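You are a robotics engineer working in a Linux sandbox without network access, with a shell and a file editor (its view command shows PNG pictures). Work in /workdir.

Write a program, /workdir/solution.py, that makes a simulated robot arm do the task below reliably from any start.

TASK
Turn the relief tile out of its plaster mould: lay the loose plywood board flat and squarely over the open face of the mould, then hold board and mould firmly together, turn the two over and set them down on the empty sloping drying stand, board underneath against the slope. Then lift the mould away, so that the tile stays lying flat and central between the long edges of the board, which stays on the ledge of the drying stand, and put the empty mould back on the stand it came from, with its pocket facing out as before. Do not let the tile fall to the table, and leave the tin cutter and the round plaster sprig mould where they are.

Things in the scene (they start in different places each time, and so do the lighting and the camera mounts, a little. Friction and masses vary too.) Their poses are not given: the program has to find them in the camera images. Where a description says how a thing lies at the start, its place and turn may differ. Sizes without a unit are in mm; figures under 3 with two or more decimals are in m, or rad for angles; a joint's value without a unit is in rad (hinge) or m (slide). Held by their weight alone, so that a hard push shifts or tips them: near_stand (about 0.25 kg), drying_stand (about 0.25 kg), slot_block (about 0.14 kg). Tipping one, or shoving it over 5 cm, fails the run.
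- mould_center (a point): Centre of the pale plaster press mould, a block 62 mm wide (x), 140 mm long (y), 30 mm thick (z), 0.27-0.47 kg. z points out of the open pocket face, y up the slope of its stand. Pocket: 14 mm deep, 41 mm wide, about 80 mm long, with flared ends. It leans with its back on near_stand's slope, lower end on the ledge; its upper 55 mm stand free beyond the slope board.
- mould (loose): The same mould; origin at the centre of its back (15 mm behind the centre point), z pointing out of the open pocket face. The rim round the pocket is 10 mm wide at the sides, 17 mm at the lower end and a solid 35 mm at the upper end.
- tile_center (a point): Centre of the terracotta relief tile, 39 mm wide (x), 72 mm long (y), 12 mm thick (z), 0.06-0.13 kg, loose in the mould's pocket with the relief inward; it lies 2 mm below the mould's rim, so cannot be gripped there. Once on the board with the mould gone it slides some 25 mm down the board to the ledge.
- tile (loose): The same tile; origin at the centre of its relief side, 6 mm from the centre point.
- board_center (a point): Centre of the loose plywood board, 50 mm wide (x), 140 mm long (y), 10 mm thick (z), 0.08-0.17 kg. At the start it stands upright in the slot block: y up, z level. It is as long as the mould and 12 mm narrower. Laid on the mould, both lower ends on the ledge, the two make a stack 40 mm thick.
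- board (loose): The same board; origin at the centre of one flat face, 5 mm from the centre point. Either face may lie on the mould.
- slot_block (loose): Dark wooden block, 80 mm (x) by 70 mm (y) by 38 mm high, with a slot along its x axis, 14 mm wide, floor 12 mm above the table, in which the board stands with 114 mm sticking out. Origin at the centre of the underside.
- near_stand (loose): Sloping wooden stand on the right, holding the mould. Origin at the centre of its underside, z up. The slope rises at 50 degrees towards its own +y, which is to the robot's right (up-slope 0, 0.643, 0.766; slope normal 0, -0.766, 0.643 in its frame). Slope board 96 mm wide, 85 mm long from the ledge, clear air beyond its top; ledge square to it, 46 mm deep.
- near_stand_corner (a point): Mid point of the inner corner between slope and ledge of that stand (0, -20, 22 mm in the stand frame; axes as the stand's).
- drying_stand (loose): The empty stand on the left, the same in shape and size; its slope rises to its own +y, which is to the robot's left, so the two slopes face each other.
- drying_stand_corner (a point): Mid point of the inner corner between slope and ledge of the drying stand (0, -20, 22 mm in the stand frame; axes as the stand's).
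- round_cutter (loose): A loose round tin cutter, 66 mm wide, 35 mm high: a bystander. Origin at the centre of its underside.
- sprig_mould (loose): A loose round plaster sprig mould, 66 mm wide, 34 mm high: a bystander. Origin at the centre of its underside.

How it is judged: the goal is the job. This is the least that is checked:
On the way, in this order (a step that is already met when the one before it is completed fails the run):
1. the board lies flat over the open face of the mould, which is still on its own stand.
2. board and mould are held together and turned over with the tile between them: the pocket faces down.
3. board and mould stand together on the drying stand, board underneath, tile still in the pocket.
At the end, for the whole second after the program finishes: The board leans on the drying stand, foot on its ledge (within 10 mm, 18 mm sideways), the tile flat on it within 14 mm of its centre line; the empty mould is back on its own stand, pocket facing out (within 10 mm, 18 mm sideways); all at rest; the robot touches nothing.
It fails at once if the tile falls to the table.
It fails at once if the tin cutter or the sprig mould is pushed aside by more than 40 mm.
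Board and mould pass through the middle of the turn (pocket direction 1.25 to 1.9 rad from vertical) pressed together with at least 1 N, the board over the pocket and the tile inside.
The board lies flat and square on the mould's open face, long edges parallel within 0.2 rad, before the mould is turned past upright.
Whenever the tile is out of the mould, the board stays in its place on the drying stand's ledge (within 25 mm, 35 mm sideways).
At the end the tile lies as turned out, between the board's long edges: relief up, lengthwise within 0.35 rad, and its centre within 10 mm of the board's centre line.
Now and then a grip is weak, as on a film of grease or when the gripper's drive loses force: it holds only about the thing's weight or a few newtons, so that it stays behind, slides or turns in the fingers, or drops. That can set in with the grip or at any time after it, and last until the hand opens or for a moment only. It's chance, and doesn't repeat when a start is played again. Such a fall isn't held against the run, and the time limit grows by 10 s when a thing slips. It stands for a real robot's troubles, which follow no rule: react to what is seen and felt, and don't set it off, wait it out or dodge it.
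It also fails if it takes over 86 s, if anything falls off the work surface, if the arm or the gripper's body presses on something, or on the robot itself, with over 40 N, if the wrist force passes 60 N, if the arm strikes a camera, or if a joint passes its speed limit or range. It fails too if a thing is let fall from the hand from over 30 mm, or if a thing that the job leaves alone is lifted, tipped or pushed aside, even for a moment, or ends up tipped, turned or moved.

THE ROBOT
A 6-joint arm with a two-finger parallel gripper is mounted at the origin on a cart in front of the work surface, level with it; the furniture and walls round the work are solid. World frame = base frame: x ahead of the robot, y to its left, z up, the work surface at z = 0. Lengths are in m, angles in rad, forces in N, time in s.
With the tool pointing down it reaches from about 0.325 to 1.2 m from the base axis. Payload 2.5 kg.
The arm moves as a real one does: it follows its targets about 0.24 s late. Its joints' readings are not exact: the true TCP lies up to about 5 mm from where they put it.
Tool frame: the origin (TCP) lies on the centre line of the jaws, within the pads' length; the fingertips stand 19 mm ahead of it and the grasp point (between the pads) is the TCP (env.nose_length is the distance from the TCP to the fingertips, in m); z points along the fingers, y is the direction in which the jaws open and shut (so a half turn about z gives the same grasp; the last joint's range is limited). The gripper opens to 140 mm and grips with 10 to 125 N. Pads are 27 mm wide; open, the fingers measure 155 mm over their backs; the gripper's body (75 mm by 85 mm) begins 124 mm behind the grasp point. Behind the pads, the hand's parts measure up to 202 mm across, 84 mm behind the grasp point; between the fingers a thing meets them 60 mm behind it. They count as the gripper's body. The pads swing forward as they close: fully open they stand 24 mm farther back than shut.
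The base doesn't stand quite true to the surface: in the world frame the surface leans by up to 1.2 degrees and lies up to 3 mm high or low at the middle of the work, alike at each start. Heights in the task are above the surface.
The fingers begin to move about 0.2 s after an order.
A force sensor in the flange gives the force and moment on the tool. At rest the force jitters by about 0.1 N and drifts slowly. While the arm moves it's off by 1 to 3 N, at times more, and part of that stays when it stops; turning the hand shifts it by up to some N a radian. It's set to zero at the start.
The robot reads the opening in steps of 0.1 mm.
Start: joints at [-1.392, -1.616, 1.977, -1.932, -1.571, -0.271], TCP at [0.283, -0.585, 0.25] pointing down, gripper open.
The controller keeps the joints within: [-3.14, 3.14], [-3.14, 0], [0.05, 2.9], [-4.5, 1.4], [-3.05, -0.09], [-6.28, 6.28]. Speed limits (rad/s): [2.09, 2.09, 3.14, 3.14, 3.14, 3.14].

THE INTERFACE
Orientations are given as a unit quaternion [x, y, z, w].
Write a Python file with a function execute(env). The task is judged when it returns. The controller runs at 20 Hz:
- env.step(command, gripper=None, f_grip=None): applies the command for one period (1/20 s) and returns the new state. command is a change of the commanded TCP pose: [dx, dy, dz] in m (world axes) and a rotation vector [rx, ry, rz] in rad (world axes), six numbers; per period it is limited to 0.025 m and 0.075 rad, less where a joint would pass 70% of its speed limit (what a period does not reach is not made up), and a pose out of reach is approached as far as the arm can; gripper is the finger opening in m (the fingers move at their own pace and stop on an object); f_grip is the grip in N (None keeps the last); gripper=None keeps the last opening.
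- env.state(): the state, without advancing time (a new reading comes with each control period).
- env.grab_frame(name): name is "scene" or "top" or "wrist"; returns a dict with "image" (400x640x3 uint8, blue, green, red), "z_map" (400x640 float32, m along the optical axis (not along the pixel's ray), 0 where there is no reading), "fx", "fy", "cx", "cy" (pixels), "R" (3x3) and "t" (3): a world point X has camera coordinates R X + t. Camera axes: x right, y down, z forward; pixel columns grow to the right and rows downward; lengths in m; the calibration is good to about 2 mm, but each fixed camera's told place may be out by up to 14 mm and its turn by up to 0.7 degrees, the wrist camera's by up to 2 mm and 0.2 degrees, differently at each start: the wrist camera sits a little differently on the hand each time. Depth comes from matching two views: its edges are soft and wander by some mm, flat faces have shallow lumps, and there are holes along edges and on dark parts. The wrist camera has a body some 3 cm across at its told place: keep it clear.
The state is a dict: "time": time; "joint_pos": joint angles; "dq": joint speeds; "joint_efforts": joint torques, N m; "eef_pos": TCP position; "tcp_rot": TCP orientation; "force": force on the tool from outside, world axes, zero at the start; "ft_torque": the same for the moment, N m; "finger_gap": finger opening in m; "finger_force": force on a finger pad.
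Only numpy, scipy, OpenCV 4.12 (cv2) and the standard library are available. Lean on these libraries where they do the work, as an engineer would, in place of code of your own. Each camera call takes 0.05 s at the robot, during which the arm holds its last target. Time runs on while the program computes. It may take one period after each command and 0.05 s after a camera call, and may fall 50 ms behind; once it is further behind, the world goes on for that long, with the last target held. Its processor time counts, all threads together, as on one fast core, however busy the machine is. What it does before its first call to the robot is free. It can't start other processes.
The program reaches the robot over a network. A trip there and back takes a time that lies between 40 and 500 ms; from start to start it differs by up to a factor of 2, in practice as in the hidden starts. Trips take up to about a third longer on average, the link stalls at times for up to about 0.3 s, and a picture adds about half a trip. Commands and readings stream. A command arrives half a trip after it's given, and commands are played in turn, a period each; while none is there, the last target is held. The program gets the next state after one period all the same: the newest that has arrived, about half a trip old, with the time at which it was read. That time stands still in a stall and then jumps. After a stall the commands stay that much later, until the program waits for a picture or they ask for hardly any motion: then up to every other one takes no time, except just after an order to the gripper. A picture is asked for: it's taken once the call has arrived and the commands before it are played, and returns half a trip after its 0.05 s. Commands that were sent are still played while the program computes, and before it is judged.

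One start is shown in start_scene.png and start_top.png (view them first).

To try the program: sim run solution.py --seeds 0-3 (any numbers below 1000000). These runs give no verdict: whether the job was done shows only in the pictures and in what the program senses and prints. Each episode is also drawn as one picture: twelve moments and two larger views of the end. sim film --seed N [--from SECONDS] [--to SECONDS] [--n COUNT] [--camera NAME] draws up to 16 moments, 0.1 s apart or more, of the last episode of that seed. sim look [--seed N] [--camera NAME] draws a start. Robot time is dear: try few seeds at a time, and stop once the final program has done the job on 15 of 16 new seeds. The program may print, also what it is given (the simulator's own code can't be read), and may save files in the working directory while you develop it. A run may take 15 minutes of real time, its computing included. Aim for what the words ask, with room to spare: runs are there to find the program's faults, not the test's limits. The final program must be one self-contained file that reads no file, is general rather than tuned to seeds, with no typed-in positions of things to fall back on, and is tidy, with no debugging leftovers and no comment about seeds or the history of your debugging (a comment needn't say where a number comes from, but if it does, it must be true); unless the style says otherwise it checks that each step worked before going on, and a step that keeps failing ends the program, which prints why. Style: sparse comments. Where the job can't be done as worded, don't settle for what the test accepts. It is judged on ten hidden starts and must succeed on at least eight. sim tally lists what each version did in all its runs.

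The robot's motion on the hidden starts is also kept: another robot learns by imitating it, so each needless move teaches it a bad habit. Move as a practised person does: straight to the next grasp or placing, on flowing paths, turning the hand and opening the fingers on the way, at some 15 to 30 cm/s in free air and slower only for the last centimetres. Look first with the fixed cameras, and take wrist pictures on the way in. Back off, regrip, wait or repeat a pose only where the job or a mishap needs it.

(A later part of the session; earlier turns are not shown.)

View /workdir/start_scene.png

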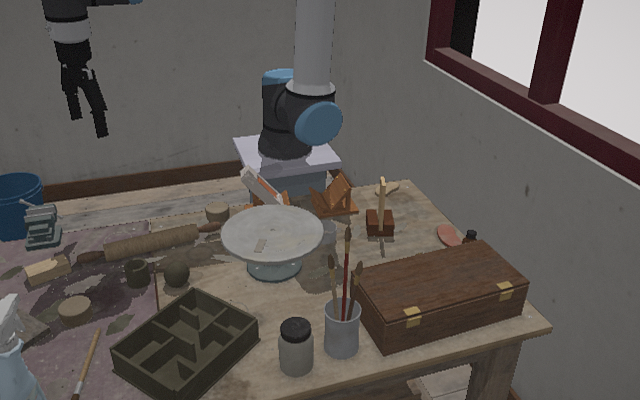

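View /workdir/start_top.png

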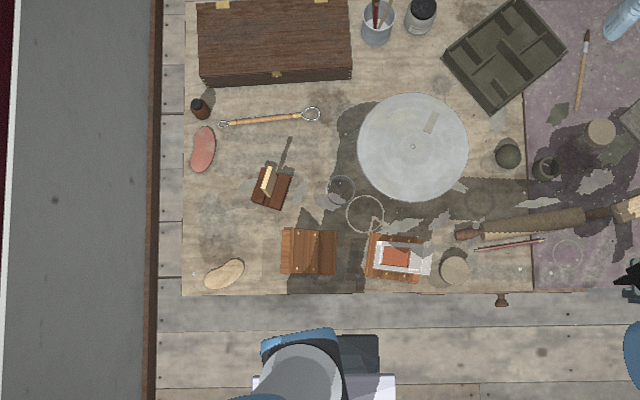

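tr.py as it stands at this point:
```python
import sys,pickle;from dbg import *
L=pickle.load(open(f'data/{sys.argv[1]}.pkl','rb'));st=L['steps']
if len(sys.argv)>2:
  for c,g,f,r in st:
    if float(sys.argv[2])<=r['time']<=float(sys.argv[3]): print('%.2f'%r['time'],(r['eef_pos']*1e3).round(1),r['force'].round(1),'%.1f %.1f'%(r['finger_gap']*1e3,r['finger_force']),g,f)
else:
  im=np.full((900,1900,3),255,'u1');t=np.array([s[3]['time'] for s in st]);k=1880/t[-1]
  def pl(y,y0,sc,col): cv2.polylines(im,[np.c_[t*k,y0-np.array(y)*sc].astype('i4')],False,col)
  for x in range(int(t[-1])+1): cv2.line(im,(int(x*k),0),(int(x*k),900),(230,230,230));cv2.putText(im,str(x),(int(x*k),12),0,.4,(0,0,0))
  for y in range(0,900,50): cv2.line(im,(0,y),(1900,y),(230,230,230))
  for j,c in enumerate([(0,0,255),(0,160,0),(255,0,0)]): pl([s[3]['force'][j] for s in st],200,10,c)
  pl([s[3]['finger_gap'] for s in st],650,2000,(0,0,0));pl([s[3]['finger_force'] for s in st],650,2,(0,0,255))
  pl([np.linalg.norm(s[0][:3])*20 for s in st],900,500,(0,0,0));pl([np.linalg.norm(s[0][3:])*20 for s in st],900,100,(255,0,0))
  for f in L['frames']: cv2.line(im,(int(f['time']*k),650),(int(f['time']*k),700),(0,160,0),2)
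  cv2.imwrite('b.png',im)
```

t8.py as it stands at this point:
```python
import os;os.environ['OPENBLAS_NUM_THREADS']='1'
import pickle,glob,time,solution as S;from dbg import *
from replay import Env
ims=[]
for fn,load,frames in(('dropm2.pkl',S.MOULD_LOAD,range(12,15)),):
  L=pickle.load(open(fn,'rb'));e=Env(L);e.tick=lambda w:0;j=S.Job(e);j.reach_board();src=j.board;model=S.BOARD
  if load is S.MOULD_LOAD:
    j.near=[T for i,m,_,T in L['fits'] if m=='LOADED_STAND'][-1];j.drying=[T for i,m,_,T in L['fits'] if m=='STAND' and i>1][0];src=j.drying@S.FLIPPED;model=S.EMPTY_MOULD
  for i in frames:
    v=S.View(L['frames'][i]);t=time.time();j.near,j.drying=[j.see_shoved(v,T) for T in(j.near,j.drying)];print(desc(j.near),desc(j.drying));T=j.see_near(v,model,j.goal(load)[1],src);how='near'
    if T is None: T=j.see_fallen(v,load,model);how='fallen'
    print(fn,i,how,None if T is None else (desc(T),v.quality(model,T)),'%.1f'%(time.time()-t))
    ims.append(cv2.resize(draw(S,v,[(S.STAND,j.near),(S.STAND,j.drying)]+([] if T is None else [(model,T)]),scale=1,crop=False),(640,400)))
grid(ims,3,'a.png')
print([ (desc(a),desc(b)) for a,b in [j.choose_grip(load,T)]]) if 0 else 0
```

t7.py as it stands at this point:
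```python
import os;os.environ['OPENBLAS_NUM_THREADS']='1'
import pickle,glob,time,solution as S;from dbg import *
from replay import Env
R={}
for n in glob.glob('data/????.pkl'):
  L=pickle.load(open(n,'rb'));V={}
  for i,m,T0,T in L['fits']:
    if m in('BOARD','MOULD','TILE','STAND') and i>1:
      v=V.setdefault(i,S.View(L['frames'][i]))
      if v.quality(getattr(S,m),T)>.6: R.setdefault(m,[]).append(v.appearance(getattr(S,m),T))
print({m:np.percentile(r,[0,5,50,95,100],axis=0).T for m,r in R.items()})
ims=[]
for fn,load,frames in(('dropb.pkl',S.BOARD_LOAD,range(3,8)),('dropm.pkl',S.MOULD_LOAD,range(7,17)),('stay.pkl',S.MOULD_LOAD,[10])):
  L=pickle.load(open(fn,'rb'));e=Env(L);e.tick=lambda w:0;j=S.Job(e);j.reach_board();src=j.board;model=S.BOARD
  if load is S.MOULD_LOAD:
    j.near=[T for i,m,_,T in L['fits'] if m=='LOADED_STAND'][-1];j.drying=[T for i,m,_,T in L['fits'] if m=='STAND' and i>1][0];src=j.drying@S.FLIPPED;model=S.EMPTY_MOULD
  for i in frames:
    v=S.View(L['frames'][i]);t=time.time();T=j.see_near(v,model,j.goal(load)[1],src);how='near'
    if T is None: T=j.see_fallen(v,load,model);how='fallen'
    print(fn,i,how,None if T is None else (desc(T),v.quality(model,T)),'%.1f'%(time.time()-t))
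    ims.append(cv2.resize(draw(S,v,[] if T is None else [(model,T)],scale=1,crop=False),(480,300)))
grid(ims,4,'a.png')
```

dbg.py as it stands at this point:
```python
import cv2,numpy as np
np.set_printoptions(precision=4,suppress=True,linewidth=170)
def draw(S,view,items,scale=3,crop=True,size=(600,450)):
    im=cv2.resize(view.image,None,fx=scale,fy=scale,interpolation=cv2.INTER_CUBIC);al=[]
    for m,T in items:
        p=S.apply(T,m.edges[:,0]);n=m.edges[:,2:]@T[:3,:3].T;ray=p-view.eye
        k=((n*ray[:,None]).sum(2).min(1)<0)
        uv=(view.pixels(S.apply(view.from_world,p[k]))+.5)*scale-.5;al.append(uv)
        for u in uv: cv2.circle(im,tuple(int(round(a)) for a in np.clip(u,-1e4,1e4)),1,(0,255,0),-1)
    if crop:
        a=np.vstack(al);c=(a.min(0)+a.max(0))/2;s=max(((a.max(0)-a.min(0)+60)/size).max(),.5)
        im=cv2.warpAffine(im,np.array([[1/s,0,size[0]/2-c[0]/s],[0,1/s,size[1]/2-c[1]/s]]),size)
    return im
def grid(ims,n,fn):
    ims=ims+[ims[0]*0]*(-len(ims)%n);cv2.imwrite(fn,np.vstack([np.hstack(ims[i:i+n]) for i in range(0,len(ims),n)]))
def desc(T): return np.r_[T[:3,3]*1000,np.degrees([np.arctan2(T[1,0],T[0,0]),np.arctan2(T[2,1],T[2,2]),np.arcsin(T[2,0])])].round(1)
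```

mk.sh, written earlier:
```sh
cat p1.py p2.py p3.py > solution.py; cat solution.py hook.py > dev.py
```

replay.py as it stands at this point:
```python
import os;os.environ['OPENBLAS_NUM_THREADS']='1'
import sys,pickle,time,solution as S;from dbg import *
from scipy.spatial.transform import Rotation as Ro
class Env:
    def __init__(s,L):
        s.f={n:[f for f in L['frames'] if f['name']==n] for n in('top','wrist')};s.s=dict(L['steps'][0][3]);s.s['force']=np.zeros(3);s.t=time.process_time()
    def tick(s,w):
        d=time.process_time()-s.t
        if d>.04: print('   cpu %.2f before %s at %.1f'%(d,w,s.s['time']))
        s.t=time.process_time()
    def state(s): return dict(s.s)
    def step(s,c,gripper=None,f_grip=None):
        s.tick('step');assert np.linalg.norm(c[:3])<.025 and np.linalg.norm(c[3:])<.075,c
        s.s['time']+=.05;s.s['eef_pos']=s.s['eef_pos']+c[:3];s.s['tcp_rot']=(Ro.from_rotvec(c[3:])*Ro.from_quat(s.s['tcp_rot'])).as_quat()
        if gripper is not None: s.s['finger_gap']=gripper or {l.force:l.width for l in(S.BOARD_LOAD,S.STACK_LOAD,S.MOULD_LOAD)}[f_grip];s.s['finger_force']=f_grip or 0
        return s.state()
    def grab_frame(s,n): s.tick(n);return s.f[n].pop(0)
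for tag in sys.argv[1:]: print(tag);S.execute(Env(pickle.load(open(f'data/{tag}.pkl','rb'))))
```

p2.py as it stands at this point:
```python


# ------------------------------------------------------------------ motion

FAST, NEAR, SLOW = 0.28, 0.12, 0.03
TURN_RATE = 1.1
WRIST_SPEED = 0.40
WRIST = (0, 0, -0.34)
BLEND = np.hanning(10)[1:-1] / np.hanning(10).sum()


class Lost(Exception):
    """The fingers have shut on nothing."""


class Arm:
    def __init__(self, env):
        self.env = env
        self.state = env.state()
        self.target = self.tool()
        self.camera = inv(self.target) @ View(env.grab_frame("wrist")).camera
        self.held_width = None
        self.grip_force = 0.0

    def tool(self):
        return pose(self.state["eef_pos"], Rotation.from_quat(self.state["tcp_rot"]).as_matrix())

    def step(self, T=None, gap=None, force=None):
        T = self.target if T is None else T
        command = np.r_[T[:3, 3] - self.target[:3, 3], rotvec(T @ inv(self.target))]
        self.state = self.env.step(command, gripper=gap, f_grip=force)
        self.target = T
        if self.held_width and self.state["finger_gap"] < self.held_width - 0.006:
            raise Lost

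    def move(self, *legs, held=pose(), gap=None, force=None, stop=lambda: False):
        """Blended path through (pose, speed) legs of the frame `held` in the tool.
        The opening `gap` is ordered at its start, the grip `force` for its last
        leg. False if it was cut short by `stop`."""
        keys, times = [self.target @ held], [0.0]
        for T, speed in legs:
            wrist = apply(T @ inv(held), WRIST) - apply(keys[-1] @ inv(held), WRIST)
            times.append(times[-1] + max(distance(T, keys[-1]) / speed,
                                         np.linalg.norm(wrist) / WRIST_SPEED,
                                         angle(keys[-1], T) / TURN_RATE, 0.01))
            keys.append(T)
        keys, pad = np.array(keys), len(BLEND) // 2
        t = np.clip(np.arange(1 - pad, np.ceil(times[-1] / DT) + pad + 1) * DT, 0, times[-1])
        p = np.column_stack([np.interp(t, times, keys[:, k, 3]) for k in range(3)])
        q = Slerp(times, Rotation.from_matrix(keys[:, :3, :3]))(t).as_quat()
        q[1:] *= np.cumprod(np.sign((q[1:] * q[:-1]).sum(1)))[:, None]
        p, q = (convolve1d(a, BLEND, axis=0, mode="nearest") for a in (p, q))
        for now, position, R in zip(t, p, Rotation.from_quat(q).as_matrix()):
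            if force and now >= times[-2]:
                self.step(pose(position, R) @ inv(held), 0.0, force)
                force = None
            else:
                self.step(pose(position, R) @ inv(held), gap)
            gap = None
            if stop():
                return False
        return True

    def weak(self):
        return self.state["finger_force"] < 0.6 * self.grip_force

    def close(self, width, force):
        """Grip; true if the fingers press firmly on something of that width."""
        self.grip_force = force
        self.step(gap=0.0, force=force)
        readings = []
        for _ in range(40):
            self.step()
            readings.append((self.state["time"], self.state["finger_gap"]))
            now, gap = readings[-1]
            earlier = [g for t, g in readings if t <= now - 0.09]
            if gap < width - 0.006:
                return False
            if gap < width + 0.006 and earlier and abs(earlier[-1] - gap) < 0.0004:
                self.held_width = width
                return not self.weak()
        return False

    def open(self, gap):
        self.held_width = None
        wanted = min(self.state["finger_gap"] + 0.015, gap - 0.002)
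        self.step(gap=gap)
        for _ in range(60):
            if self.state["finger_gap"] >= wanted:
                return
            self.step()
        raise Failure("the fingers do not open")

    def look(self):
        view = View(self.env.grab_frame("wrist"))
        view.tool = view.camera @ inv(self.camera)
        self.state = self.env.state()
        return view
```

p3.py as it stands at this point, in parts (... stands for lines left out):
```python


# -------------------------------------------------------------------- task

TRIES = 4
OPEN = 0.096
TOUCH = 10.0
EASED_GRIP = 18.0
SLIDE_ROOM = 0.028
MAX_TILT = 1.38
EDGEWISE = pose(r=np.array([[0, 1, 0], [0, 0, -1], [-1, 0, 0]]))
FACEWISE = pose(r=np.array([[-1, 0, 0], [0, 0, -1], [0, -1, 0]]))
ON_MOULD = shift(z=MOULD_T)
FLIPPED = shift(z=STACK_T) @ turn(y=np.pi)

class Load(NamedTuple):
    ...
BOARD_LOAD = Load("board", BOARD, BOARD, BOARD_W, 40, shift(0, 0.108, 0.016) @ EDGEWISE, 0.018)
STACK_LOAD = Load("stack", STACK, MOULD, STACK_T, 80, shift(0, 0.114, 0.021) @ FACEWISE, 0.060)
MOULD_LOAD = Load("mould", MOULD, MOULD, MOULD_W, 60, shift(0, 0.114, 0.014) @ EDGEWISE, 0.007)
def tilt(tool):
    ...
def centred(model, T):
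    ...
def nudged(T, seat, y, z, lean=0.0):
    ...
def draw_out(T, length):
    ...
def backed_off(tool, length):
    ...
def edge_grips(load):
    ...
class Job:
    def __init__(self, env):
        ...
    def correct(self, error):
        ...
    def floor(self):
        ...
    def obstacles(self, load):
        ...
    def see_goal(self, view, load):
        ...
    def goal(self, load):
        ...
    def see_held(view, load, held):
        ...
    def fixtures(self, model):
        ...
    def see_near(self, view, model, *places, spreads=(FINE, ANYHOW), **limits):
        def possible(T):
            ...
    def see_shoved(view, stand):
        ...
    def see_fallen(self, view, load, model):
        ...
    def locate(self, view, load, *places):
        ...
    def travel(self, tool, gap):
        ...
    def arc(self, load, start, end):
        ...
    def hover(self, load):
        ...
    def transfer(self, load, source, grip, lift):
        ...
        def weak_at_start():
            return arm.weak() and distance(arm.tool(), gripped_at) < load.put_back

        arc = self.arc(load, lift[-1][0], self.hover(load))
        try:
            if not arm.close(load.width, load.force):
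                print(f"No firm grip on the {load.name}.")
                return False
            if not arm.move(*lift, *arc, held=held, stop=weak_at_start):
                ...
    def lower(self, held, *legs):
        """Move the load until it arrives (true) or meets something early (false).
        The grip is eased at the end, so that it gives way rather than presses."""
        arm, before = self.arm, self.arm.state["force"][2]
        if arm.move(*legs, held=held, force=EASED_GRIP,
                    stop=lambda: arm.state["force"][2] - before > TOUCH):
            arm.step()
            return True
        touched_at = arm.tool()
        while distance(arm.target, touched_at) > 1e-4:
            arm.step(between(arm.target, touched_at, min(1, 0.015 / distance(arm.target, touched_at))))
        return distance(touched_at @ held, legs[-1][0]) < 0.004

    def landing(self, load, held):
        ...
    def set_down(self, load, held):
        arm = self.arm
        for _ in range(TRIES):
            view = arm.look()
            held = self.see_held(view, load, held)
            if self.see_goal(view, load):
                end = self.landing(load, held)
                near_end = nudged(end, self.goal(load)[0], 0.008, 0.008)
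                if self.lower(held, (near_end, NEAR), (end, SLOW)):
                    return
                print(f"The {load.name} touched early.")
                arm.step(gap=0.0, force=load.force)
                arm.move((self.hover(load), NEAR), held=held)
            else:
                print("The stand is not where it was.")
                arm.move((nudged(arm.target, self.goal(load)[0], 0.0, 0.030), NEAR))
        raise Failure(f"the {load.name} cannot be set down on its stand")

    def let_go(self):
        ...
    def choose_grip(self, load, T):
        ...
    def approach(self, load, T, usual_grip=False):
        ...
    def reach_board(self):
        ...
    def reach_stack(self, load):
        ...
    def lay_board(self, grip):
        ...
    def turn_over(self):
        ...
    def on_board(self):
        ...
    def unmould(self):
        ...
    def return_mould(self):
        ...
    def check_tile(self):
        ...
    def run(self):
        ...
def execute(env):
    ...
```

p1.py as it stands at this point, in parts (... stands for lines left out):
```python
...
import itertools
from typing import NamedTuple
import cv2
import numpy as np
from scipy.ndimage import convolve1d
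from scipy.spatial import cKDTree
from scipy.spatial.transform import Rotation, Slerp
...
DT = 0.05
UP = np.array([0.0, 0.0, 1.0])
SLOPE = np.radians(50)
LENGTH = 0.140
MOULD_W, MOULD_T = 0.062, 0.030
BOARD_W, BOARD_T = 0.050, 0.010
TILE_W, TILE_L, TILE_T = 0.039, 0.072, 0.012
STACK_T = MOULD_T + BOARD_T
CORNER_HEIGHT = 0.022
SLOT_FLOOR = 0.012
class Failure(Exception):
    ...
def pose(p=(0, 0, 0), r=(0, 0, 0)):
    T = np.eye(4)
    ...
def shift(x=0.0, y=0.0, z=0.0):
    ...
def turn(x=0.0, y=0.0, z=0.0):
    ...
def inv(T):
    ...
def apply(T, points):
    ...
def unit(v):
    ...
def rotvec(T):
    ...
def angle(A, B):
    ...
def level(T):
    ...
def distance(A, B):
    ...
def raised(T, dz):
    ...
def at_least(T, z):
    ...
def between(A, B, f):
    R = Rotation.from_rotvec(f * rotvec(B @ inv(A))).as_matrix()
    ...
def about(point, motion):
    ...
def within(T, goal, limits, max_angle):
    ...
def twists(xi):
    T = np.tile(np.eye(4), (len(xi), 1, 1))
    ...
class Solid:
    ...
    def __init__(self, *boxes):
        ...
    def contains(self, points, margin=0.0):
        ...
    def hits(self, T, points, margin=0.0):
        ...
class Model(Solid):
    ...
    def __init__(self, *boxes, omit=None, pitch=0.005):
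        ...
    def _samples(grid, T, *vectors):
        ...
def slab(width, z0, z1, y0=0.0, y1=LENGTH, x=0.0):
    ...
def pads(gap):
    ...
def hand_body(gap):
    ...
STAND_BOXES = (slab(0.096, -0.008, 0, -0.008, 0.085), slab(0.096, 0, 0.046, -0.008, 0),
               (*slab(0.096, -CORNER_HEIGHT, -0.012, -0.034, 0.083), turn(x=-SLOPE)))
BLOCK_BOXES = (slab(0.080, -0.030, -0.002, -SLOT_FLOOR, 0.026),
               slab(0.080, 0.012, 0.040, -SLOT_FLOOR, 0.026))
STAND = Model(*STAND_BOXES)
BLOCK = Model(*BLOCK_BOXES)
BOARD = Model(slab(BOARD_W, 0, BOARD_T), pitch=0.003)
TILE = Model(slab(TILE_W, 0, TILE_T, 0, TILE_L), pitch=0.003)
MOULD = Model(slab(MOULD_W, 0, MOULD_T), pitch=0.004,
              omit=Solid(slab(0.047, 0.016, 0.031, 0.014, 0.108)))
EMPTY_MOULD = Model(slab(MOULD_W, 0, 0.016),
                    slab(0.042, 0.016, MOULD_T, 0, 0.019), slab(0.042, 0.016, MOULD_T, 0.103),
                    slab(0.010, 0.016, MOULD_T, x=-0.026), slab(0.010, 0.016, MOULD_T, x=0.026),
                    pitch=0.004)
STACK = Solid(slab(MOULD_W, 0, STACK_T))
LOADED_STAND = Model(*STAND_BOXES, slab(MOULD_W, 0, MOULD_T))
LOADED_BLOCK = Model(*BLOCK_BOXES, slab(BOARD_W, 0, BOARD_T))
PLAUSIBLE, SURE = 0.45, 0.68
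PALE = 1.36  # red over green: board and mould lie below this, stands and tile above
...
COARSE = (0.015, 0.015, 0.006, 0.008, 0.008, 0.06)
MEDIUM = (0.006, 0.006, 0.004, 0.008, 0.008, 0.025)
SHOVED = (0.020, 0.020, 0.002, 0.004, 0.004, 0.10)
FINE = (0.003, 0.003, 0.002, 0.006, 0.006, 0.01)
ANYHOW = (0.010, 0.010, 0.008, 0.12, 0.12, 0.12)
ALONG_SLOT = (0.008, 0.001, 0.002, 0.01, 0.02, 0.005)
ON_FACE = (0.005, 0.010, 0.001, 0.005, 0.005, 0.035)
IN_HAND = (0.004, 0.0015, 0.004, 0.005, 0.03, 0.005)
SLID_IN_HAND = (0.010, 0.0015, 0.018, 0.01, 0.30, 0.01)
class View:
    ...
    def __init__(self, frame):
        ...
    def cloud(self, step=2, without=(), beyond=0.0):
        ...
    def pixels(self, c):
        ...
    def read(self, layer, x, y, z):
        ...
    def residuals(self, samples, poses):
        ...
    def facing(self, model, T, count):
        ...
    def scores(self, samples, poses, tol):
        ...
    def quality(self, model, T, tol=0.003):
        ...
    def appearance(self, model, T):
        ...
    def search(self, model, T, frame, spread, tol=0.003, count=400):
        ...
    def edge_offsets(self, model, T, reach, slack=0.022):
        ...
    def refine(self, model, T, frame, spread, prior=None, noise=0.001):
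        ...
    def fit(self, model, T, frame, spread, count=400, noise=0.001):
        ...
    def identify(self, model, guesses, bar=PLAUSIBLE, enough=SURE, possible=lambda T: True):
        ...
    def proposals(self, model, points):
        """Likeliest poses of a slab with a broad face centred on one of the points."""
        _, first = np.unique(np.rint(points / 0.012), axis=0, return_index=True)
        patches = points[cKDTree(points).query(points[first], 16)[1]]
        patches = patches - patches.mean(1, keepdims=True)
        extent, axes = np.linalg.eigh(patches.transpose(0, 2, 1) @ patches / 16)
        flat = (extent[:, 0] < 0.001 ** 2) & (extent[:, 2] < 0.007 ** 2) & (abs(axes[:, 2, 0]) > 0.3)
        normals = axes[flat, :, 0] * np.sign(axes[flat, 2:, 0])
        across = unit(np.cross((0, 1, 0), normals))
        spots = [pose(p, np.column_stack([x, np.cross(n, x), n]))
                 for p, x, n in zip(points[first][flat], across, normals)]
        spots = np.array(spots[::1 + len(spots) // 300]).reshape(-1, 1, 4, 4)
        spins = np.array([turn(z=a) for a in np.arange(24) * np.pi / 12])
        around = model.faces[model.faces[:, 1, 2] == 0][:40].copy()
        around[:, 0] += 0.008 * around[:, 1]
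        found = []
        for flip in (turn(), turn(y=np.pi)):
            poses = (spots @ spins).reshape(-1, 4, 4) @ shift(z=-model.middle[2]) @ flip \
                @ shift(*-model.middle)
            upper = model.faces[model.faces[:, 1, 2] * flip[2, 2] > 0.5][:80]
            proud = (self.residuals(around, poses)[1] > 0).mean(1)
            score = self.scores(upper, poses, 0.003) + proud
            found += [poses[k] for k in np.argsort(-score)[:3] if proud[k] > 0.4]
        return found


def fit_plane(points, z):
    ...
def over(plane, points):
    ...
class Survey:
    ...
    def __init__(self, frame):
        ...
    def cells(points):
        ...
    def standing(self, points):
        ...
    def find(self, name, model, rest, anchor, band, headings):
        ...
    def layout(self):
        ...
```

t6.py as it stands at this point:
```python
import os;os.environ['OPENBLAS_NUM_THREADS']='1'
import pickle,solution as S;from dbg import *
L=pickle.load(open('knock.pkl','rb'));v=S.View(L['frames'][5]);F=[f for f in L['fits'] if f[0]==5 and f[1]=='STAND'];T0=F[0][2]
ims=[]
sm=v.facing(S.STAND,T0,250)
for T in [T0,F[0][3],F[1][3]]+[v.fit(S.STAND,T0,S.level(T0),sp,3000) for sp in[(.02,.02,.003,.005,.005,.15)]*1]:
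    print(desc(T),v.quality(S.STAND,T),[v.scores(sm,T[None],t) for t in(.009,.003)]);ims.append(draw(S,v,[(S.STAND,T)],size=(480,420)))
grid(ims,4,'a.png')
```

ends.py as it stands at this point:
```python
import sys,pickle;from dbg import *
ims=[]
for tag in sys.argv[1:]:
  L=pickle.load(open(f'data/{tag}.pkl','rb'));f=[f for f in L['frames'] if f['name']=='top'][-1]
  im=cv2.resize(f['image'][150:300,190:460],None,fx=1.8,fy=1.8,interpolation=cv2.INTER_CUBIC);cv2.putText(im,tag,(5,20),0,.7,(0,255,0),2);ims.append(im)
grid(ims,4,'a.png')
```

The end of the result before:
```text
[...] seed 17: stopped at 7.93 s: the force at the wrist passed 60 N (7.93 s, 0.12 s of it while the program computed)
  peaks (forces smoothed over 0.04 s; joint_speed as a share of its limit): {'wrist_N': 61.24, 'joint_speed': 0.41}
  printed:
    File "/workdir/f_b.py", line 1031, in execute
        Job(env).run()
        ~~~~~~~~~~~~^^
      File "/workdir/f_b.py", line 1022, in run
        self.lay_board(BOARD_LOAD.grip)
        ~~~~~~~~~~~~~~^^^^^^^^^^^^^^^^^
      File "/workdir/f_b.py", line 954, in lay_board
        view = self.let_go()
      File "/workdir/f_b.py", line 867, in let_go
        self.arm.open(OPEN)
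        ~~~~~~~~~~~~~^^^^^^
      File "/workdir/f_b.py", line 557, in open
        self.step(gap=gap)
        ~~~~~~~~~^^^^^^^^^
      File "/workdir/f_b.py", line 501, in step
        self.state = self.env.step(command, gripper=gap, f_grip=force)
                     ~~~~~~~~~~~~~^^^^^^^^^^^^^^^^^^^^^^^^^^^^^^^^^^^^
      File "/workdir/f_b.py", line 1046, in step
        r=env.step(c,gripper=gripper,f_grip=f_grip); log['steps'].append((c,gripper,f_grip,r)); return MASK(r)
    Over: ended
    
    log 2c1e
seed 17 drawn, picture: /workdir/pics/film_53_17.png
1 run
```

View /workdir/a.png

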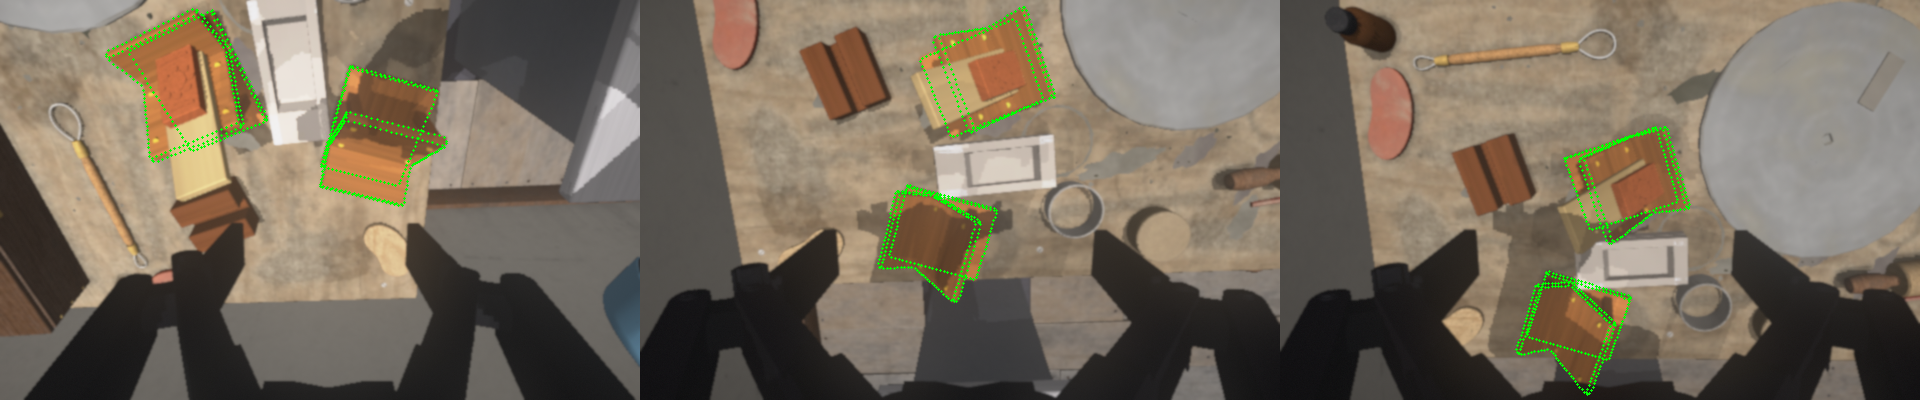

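```bash
cd /workdir; sed -i 's/S.MOULD_LOAD)}\[f_grip\]/S.MOULD_LOAD)}.get(f_grip,s.s["finger_gap"])/' replay.py; python3 tr.py 2c1e 7.0 8; cat >> t8.py <<'E'
v=S.View(L['frames'][13]);P=[]
op=S.View.proposals
def pr(s,m,p):
    r=op(s,m,p);print(len(p),len(r))
    for T in r:
        R=s.fit(m,T,S.centred(m,T),S.ANYHOW,1200);print(desc(T),desc(R),s.quality(m,R),s.appearance(m,R))
    return r
S.View.proposals=pr;j.see_fallen(v,load,model)
E
python3 t8.py | tail -8
```

```text
7.00 [ 435.7 -136.5  182.9] [1.1 0.6 0.4] 49.0 39.7 None None
7.04 [ 435.7 -136.8  182.4] [1.  0.8 0.8] 49.0 39.7 None None
7.09 [ 435.6 -137.6  181.5] [0.4 1.1 1.3] 49.0 39.7 None None
7.15 [ 435.7 -139.   179.8] [0.  2.1 1.5] 49.0 39.7 None None
7.19 [ 435.8 -140.6  178. ] [-0.1  1.   2.3] 49.0 39.7 None None
7.25 [ 435.9 -143.8  174.4] [0.2 1.6 2.7] 49.0 39.7 None None
7.29 [ 436.  -146.6  171.1] [0.9 2.2 1.5] 49.0 39.7 None None
7.35 [ 436.2 -151.2  165.7] [1.2 1.9 1.6] 49.0 39.7 0.0 18.0
7.39 [ 436.4 -154.7  161.5] [2.  1.3 1.8] 49.0 39.7 None None
7.44 [ 436.5 -158.7  156.4] [2.  1.  1.2] 49.0 39.7 None None
7.48 [ 436.6 -161.8  152.3] [2.  0.9 0.5] 49.0 39.7 None None
7.55 [ 436.6 -165.9  146.5] [ 0.6  0.7 -0.4] 49.0 39.7 None None
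7.60 [ 436.7 -168.2  142.9] [ 0.7 -0.5  0.6] 49.0 39.7 None None
7.65 [ 436.7 -170.   139.8] [1.2 0.5 1.4] 49.0 39.7 None None
7.69 [ 436.7 -171.1  137.6] [ 0.6 -0.   0.5] 49.0 39.7 None None
7.75 [ 436.7 -172.1  135. ] [ 0.1 -0.1  1.6] 49.0 39.7 None None
7.80 [ 436.8 -172.7  133.2] [0.4 1.1 4.1] 49.0 39.8 None None
7.83 [ 436.9 -173.2  132.3] [-0.7 -3.9 16.5] 49.0 40.9 None None
7.90 [ 437.1 -173.7  131.6] [-10.7   5.2  64.4] 49.0 54.0 None None
[404.1  68.1  20.5 161.7  50.3  -0.4] [590.4 -36.8  22.6  18.9  50.2   0.2]
dropm2.pkl 13 fallen None 1.0
[403.6  68.9  20.6 162.1  50.4  -0.6] [591.7 -35.6  23.2  18.4  50.2   0.2]
dropm2.pkl 14 fallen None 0.6
2882 3
[ 454.2   86.     5.2 -165.    -4.6   -2.4] [ 454.3   68.5    0.9 -178.9  -10.5  -17.1] 0.20344763660764362 (np.float64(0.44875841283321094), np.float64(1.1317421460628314))
[446.8 -33.5  -1.7 -45.    1.2  -1.9] [454.8 -25.6 -13.2 -37.4  -7.4   3.2] 0.26863873904606084 (np.float64(0.42242870229591256), np.float64(1.1428571428571428))
[ 453.6   89.5   -2.3 -165.     2.     1.6] [ 476.9  112.7  -30.5 -177.4   15.8   -1.8] 0.293914416958304 (np.float64(0.6034148630129675), np.float64(1.1405503582802548))
```

```bash
cd /workdir; python3 - <<'E'
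def rep(s,a,b):
    assert a in s,a
    return s.replace(a,b)
s=open('p2.py').read()
a=s.index("        for now, position");b=s.index("            gap = None")
s=s[:a]+"        for position, R in zip(p, Rotation.from_quat(q).as_matrix()):\n            self.step(pose(position, R) @ inv(held), gap)\n"+s[b:]
s=rep(s,"gap=None, force=None, stop","gap=None, stop")
s=rep(s,'''The opening `gap` is ordered at its start, the grip `force` for its last
        leg. False''','False')
open('p2.py','w').write(s)
s=open('p3.py').read()
s=rep(s,"                arm.step(gap=0.0, force=load.force)\n","")
s=rep(s,"EASED_GRIP = 18.0\n","")
s=rep(s,"\n        The grip is eased at the end, so that it gives way rather than presses.","")
s=rep(s,"held=held, force=EASED_GRIP,\n                    stop","held=held, stop")
open('p3.py','w').write(s)
s=open('p1.py').read()
s=rep(s,'''            poses = (spots @ spins).reshape(-1, 4, 4) @ shift(z=-model.middle[2]) @ flip \\
                @ shift(*-model.middle)
            upper = model.faces[model.faces[:, 1, 2] * flip[2, 2] > 0.5][:80]
''','''            upper = model.faces[model.faces[:, 1, 2] * flip[2, 2] > 0.5]
            centre = upper[np.argmin(np.linalg.norm((upper[:, 0] - model.middle)[:, :2], axis=1)), 0]
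            poses = (spots @ spins).reshape(-1, 4, 4) @ flip @ shift(*-centre)
''').replace("self.scores(upper, poses, 0.003)","self.scores(upper[:80], poses, 0.003)")
open('p1.py','w').write(s)
E
sh mk.sh; python3 t8.py; python3 t7.py | tail -16; python3 replay.py 6aaf 9a81 2>&1| grep -v cpu
```

```text
[404.1  69.5  20.3 162.   50.3  -0.3] [590.5 -35.6  22.4  19.1  50.2   0.1]
dropm2.pkl 12 fallen (array([486.1, -94.2,  -0.7,   3.1,   0.1,   0.3]), np.float64(0.8768113204185536)) 1.4
[404.1  68.1  20.5 161.7  50.3  -0.4] [590.4 -36.8  22.6  18.9  50.2   0.2]
dropm2.pkl 13 fallen (array([ 478.2,   45.2,   -0.7, -176.8,    0.1,   -0.3]), np.float64(0.7673968383546411)) 1.2
[403.6  68.9  20.6 162.1  50.4  -0.6] [591.7 -35.6  23.2  18.4  50.2   0.2]
dropm2.pkl 14 fallen None 1.0
2882 3
[483.4  38.7   0.7 180.   -1.3   1.7] [ 478.2   45.2   -0.7 -176.8    0.1   -0.3] 0.7673968383546411 (np.float64(0.7882101414996631), np.float64(1.0645001596933887))
[482.4  26.9  -3.2 180.    2.1   2.7] [ 478.2   45.2   -0.7 -176.8    0.1   -0.3] 0.7673860989378755 (np.float64(0.7883754760062308), np.float64(1.0645001596933887))
[484.2  43.    4.6 180.   -4.2  -0.9] [ 478.2   45.2   -0.7 -176.8    0.1   -0.3] 0.765809961677303 (np.float64(0.7881815178904436), np.float64(1.0645001596933887))
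dropb.pkl 3 fallen (array([431.2,  51. ,   8.9, 104. , 179.4,  -0.5]), np.float64(0.946752560489318)) 0.7
dropb.pkl 4 fallen (array([568.8,  86.1,   1.1, 103.7,  -0.7,  -0.5]), np.float64(0.9672618383361448)) 0.7
dropb.pkl 5 fallen (array([568.7,  86.2,   1.1, 103.7,  -0.6,  -0. ]), np.float64(0.9552325529436911)) 0.7
dropb.pkl 6 fallen (array([432.7,  53.1,   9.6, 103.7, 179.5,  -0.1]), np.float64(0.9599569039319151)) 0.5
dropb.pkl 7 fallen (array([431.2,  52.9,  -0.2, -76.2,   0.8,   0.2]), np.float64(0.9421256924766341)) 0.4
dropm.pkl 7 fallen (array([445.8,  55.9,  -4.9, 111. ,  -0.7,  -0.1]), np.float64(0.7936017424502271)) 0.4
dropm.pkl 8 fallen (array([445.9,  55.9,  -4.8, 111. ,  -0.7,  -0.3]), np.float64(0.8221263000459382)) 0.4
dropm.pkl 9 fallen (array([315.2,   3. ,  -5.7, -68.9,   0.7,   0.6]), np.float64(0.7774338420495948)) 0.6
dropm.pkl 10 fallen (array([315.1,   2.6,  -5.3, -68.8,   0.9,   0.8]), np.float64(0.8030467310387069)) 0.6
dropm.pkl 11 fallen (array([315. ,   2.7,  -5.2, -68.8,   0.9,   0.7]), np.float64(0.7971248245832832)) 0.5
dropm.pkl 12 fallen None 0.6
dropm.pkl 13 fallen None 0.6
dropm.pkl 14 fallen (array([446.6,  55.8,  -4.9, 110.7,  -0.6,  -0.3]), np.float64(0.8419346809387207)) 0.5
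dropm.pkl 15 fallen (array([446.6,  55.8,  -4.9, 110.7,  -0.7,  -0.2]), np.float64(0.8485166508083543)) 0.7
dropm.pkl 16 fallen (array([445.6,  55.2,  -4.1, 110.9,  -0.6,  -0.1]), np.float64(0.7979202242292596)) 0.6
stay.pkl 10 near (array([514.2, 155.5,  37. , 170.8, 130. ,  -0.6]), np.float64(0.8650794495111225)) 0.1
6aaf
Done: the tile lies on the board and the mould is back on its stand.
9a81
Done: the tile lies on the board and the mould is back on its stand.
```

```bash
cd /workdir; cat > brief.sh <<'E'
grep -v 'drawn\|printed:' $1 | sed 's/.*peaks.*limit): //' | tr '\n' ' ' | sed 's/seed /\nseed /g; s/  */ /g; s/Done: the tile lies on the board and the mould is back on its stand./DONE/g'; echo
E
cat > rel.py <<'E'
import os;os.environ['OPENBLAS_NUM_THREADS']='1'
import sys,pickle,solution as S;from dbg import *
for tag in sys.argv[1:]:
  L=pickle.load(open(f'data/{tag}.pkl','rb'));F=L['fits'];i=F[-1][0];d={m:T for k,m,_,T in F if k==i}
  o=[]
  if 'TILE' in d: o+=['board',((S.inv(d['STAND'])@d['BOARD'])[:3,3]*1e3).round(0),'tile',((S.inv(d['BOARD'])@d['TILE'])[:3,3]*1e3).round(0),'%.2f'%S.angle(d['BOARD'],d['TILE'])]
  st=L['steps'];f=np.array([s[3]['force'] for s in st]);j=np.linalg.norm(f[3:]-f[:-3],axis=1).argmax()
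  big=[(k,m,((S.inv(T0)@T)[:3,3]*1e3).round(0)) for k,m,T0,T in F if k>2 and m in('BOARD','MOULD') and k<i and S.distance(T0,T)>.005 and S.View(L['frames'][k]).quality(getattr(S,m),T)>.6]
  print(tag,*o,'jump@%.1f'%st[j+3][3]['time'],big)
E
sim run dev.py --seeds 30-37 > out.txt; sh brief.sh out.txt; T=$(grep -o 'log ....' out.txt | cut -c5-); python3 rel.py $T; python3 ends.py $T
```

View /workdir/a.png

```text

seed 30: ran (25.26 s, 0.49 s of it while the program computed) {'wrist_N': 7.41, 'joint_speed': 0.42} DONE log 0dfa 
seed 31: ran (25.91 s, 0.28 s of it while the program computed) {'wrist_N': 12.94, 'joint_speed': 0.42} DONE log 6db9 
seed 32: ran (26.62 s, 0.41 s of it while the program computed) {'wrist_N': 7.53, 'joint_speed': 0.44} DONE log a027 
seed 33: ran (5.5 s, 0.27 s of it while the program computed) {'wrist_N': 1.26, 'joint_speed': 0.39} Stopped: the wrist camera does not see the board in its slot. log 2f5b 
seed 34: ran (28.36 s, 0.56 s of it while the program computed) {'wrist_N': 7.23, 'joint_speed': 0.45} The grip on the mould has weakened. DONE log 7128 
seed 35: ran (25.41 s, 0.4 s of it while the program computed) {'wrist_N': 9.91, 'joint_speed': 0.51} DONE log 7365 
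seed 36: ran (26.4 s, 0.26 s of it while the program computed) {'wrist_N': 9.77, 'joint_speed': 0.46} DONE log a73b 
seed 37: ran (25.55 s, 0.34 s of it while the program computed) {'wrist_N': 8.73, 'joint_speed': 0.43} DONE log f1c2 8 run 
0dfa board [ 0. -6.  1.] tile [ 1.  8. 12.] 0.03 jump@5.6 []
6db9 board [ 2. -3.  0.] tile [ 1.  1. 10.] 0.01 jump@11.6 []
a027 board [ 3. -3.  1.] tile [0. 1. 9.] 0.02 jump@12.0 []
2f5b jump@2.6 []
7128 board [ 2. -1. -0.] tile [ 1. -7. 12.] 0.02 jump@5.0 []
7365 board [ 2. -0. -1.] tile [-2.  1. 10.] 0.01 jump@5.4 []
a73b board [ 1. -1.  1.] tile [-1.  1.  9.] 0.01 jump@18.3 []
f1c2 board [ 3. -7.  2.] tile [-0.  8.  9.] 0.00 jump@5.3 [(4, 'BOARD', array([-13., -16., -29.]))]
```

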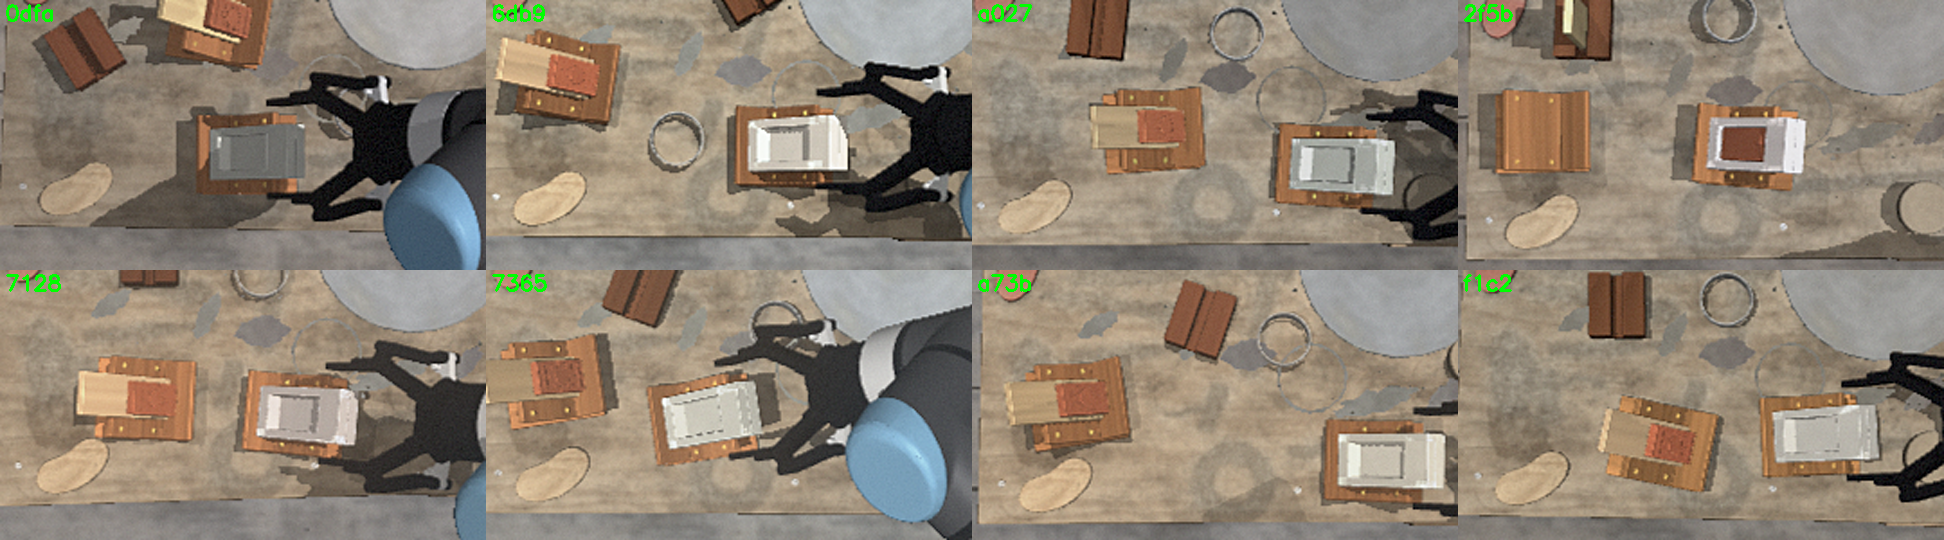

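```bash
cd /workdir; python3 show.py f1c2 | sed -n 8,18p; python3 show.py 2f5b
```

View /workdir/a.png

```text
2 3.6 BOARD          [ 593.7  110.8   10.3 -178.9   89.9   -0.5] d [-0.1 -0.2  0.1] [-0.1 -0.  -0.1] q 0.94
3 7.2 BOARD          [ 441.4  -59.5   89.4 -176.6   62.7    0.3] d [ 0.1 -0.1  0.7] [ 0.  -0.   0.1] q 0.92
3 7.2 BOARD          [ 441.2  -59.5   89.3 -176.5   62.7    0.4] d [ 0.3 -0.1  0.7] [ 0.  -0.   0.2] q 0.93
3 7.2 LOADED_STAND   [ 431.8 -100.5   18.3 -176.5   50.4   -0.1] d [ 5.3 -0.1  5.5] [ 0.4  0.1 -0.1] q 0.88
3 7.2 MOULD          [ 432.  -100.2   18.1 -176.5   50.4   -0.2] d [-0.2 -0.4  0.1] [-0.   0.1 -0. ] q 0.91
4 8.9 MOULD          [ 431.9  -99.1   18.7 -176.4   50.4   -0.2] d [ 0.  -0.2  1.2] [0.  0.1 0. ] q 0.82
4 8.9 BOARD          [ 430.6  -76.9   37.2 -176.4   50.4   -0.2] d [-0.1  0.  -1.1] [-0.  0. -0.] q 0.68
4 8.9 BOARD          [ 593.3  110.8   10.3 -178.9   89.9   -0.5] d [0.5 0.  0.1] [ 0. -0. -0.] q 0.00
4 8.9 BOARD          [ 437.4 -108.1   13.  -176.2   56.7    0. ] d [ -4.9   1.5 -40.8] [6.3 0.1 0.3] q 0.49
4 8.9 BOARD          [ 607.2   82.4   -5.2 -179.    91.5    1.8] d [-12.8 -15.6 -28.7] [ 1.6 -0.1  2.3] q 0.71
5 14.1 MOULD          [407.9 -15.1  87.6 166.9 116.3   0.7] d [-0.2 -0.7  1.1] [ 0.  0. -0.] q 0.86
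2f5b
1 0.2 LOADED_STAND   [469.1 -10.6  22.1 173.5  50.1   0. ] d [-1.5 -4.5  0.9] [0.1 2.3 2. ] q 0.60
1 0.2 STAND          [489.1 199.4  24.5   1.1  50.   -0. ] d [ 1.1  1.8 -2.2] [-0.   0.9  0.7] q 0.56
1 0.2 LOADED_BLOCK   [614.1 168.9  15.9  96.6  90.   -0. ] d [-4.2 -0.6 -6.4] [-0.  -8.9 -0. ] q 0.30
1 0.2 BLOCK          [612.4 167.3  15.8  96.3  89.9  -0. ] d [-1.3 -0.2 -1.9] [-0.1 -0.3 -0. ] q 0.33
2 3.9 LOADED_BLOCK   [612.3 163.3  10.9  97.3  89.7  -0.1] d [-5.3 -0.7 -2.5] [-0.2  0.6 -0.1] q 0.13
2 3.9 BLOCK          [612.8 163.4  10.9  97.5  89.5  -0.1] d [0.  0.  0.5] [-0.2  0.2 -0. ] q 0.31
2 3.9 BLOCK          [612.9 163.4  10.9  97.6  89.6  -0.2] d [0.  0.  0.6] [-0.1  0.4 -0.1] q 0.31
2 3.9 BOARD          [608.  175.2  10.8  97.2  89.5  -0.1] d [12.4 -0.  -2.8] [-0.3 -0.  -0. ] q 0.02
2 3.9 BOARD          [591.7 155.8  10.6  97.1  89.6  -0.1] d [ -4.9  -0.2 -21.4] [-0.2 -0.2  0. ] q 0.06
3 4.1 LOADED_BLOCK   [612.7 163.4  11.   98.2  89.8  -0. ] d [-5.3 -0.5 -2.1] [-0.2  1.5 -0. ] q 0.13
3 4.1 BLOCK          [613.  163.5  11.   98.2  89.6  -0.1] d [0.  0.  0.3] [-0.2  0.1 -0. ] q 0.27
3 4.1 BLOCK          [613.4 163.7  11.   98.9  89.6  -0.1] d [ 0.2 -0.   0.7] [-0.1  0.8 -0. ] q 0.30
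3 4.1 BOARD          [607.9 175.1  11.   98.1  89.4  -0.1] d [12.2 -0.  -3.1] [-0.4 -0.  -0. ] q 0.02
3 4.1 BOARD          [591.1 155.2  10.7  98.1  89.7  -0.1] d [ -5.1  -0.2 -22.5] [-0.1 -0.1 -0. ] q 0.05
```

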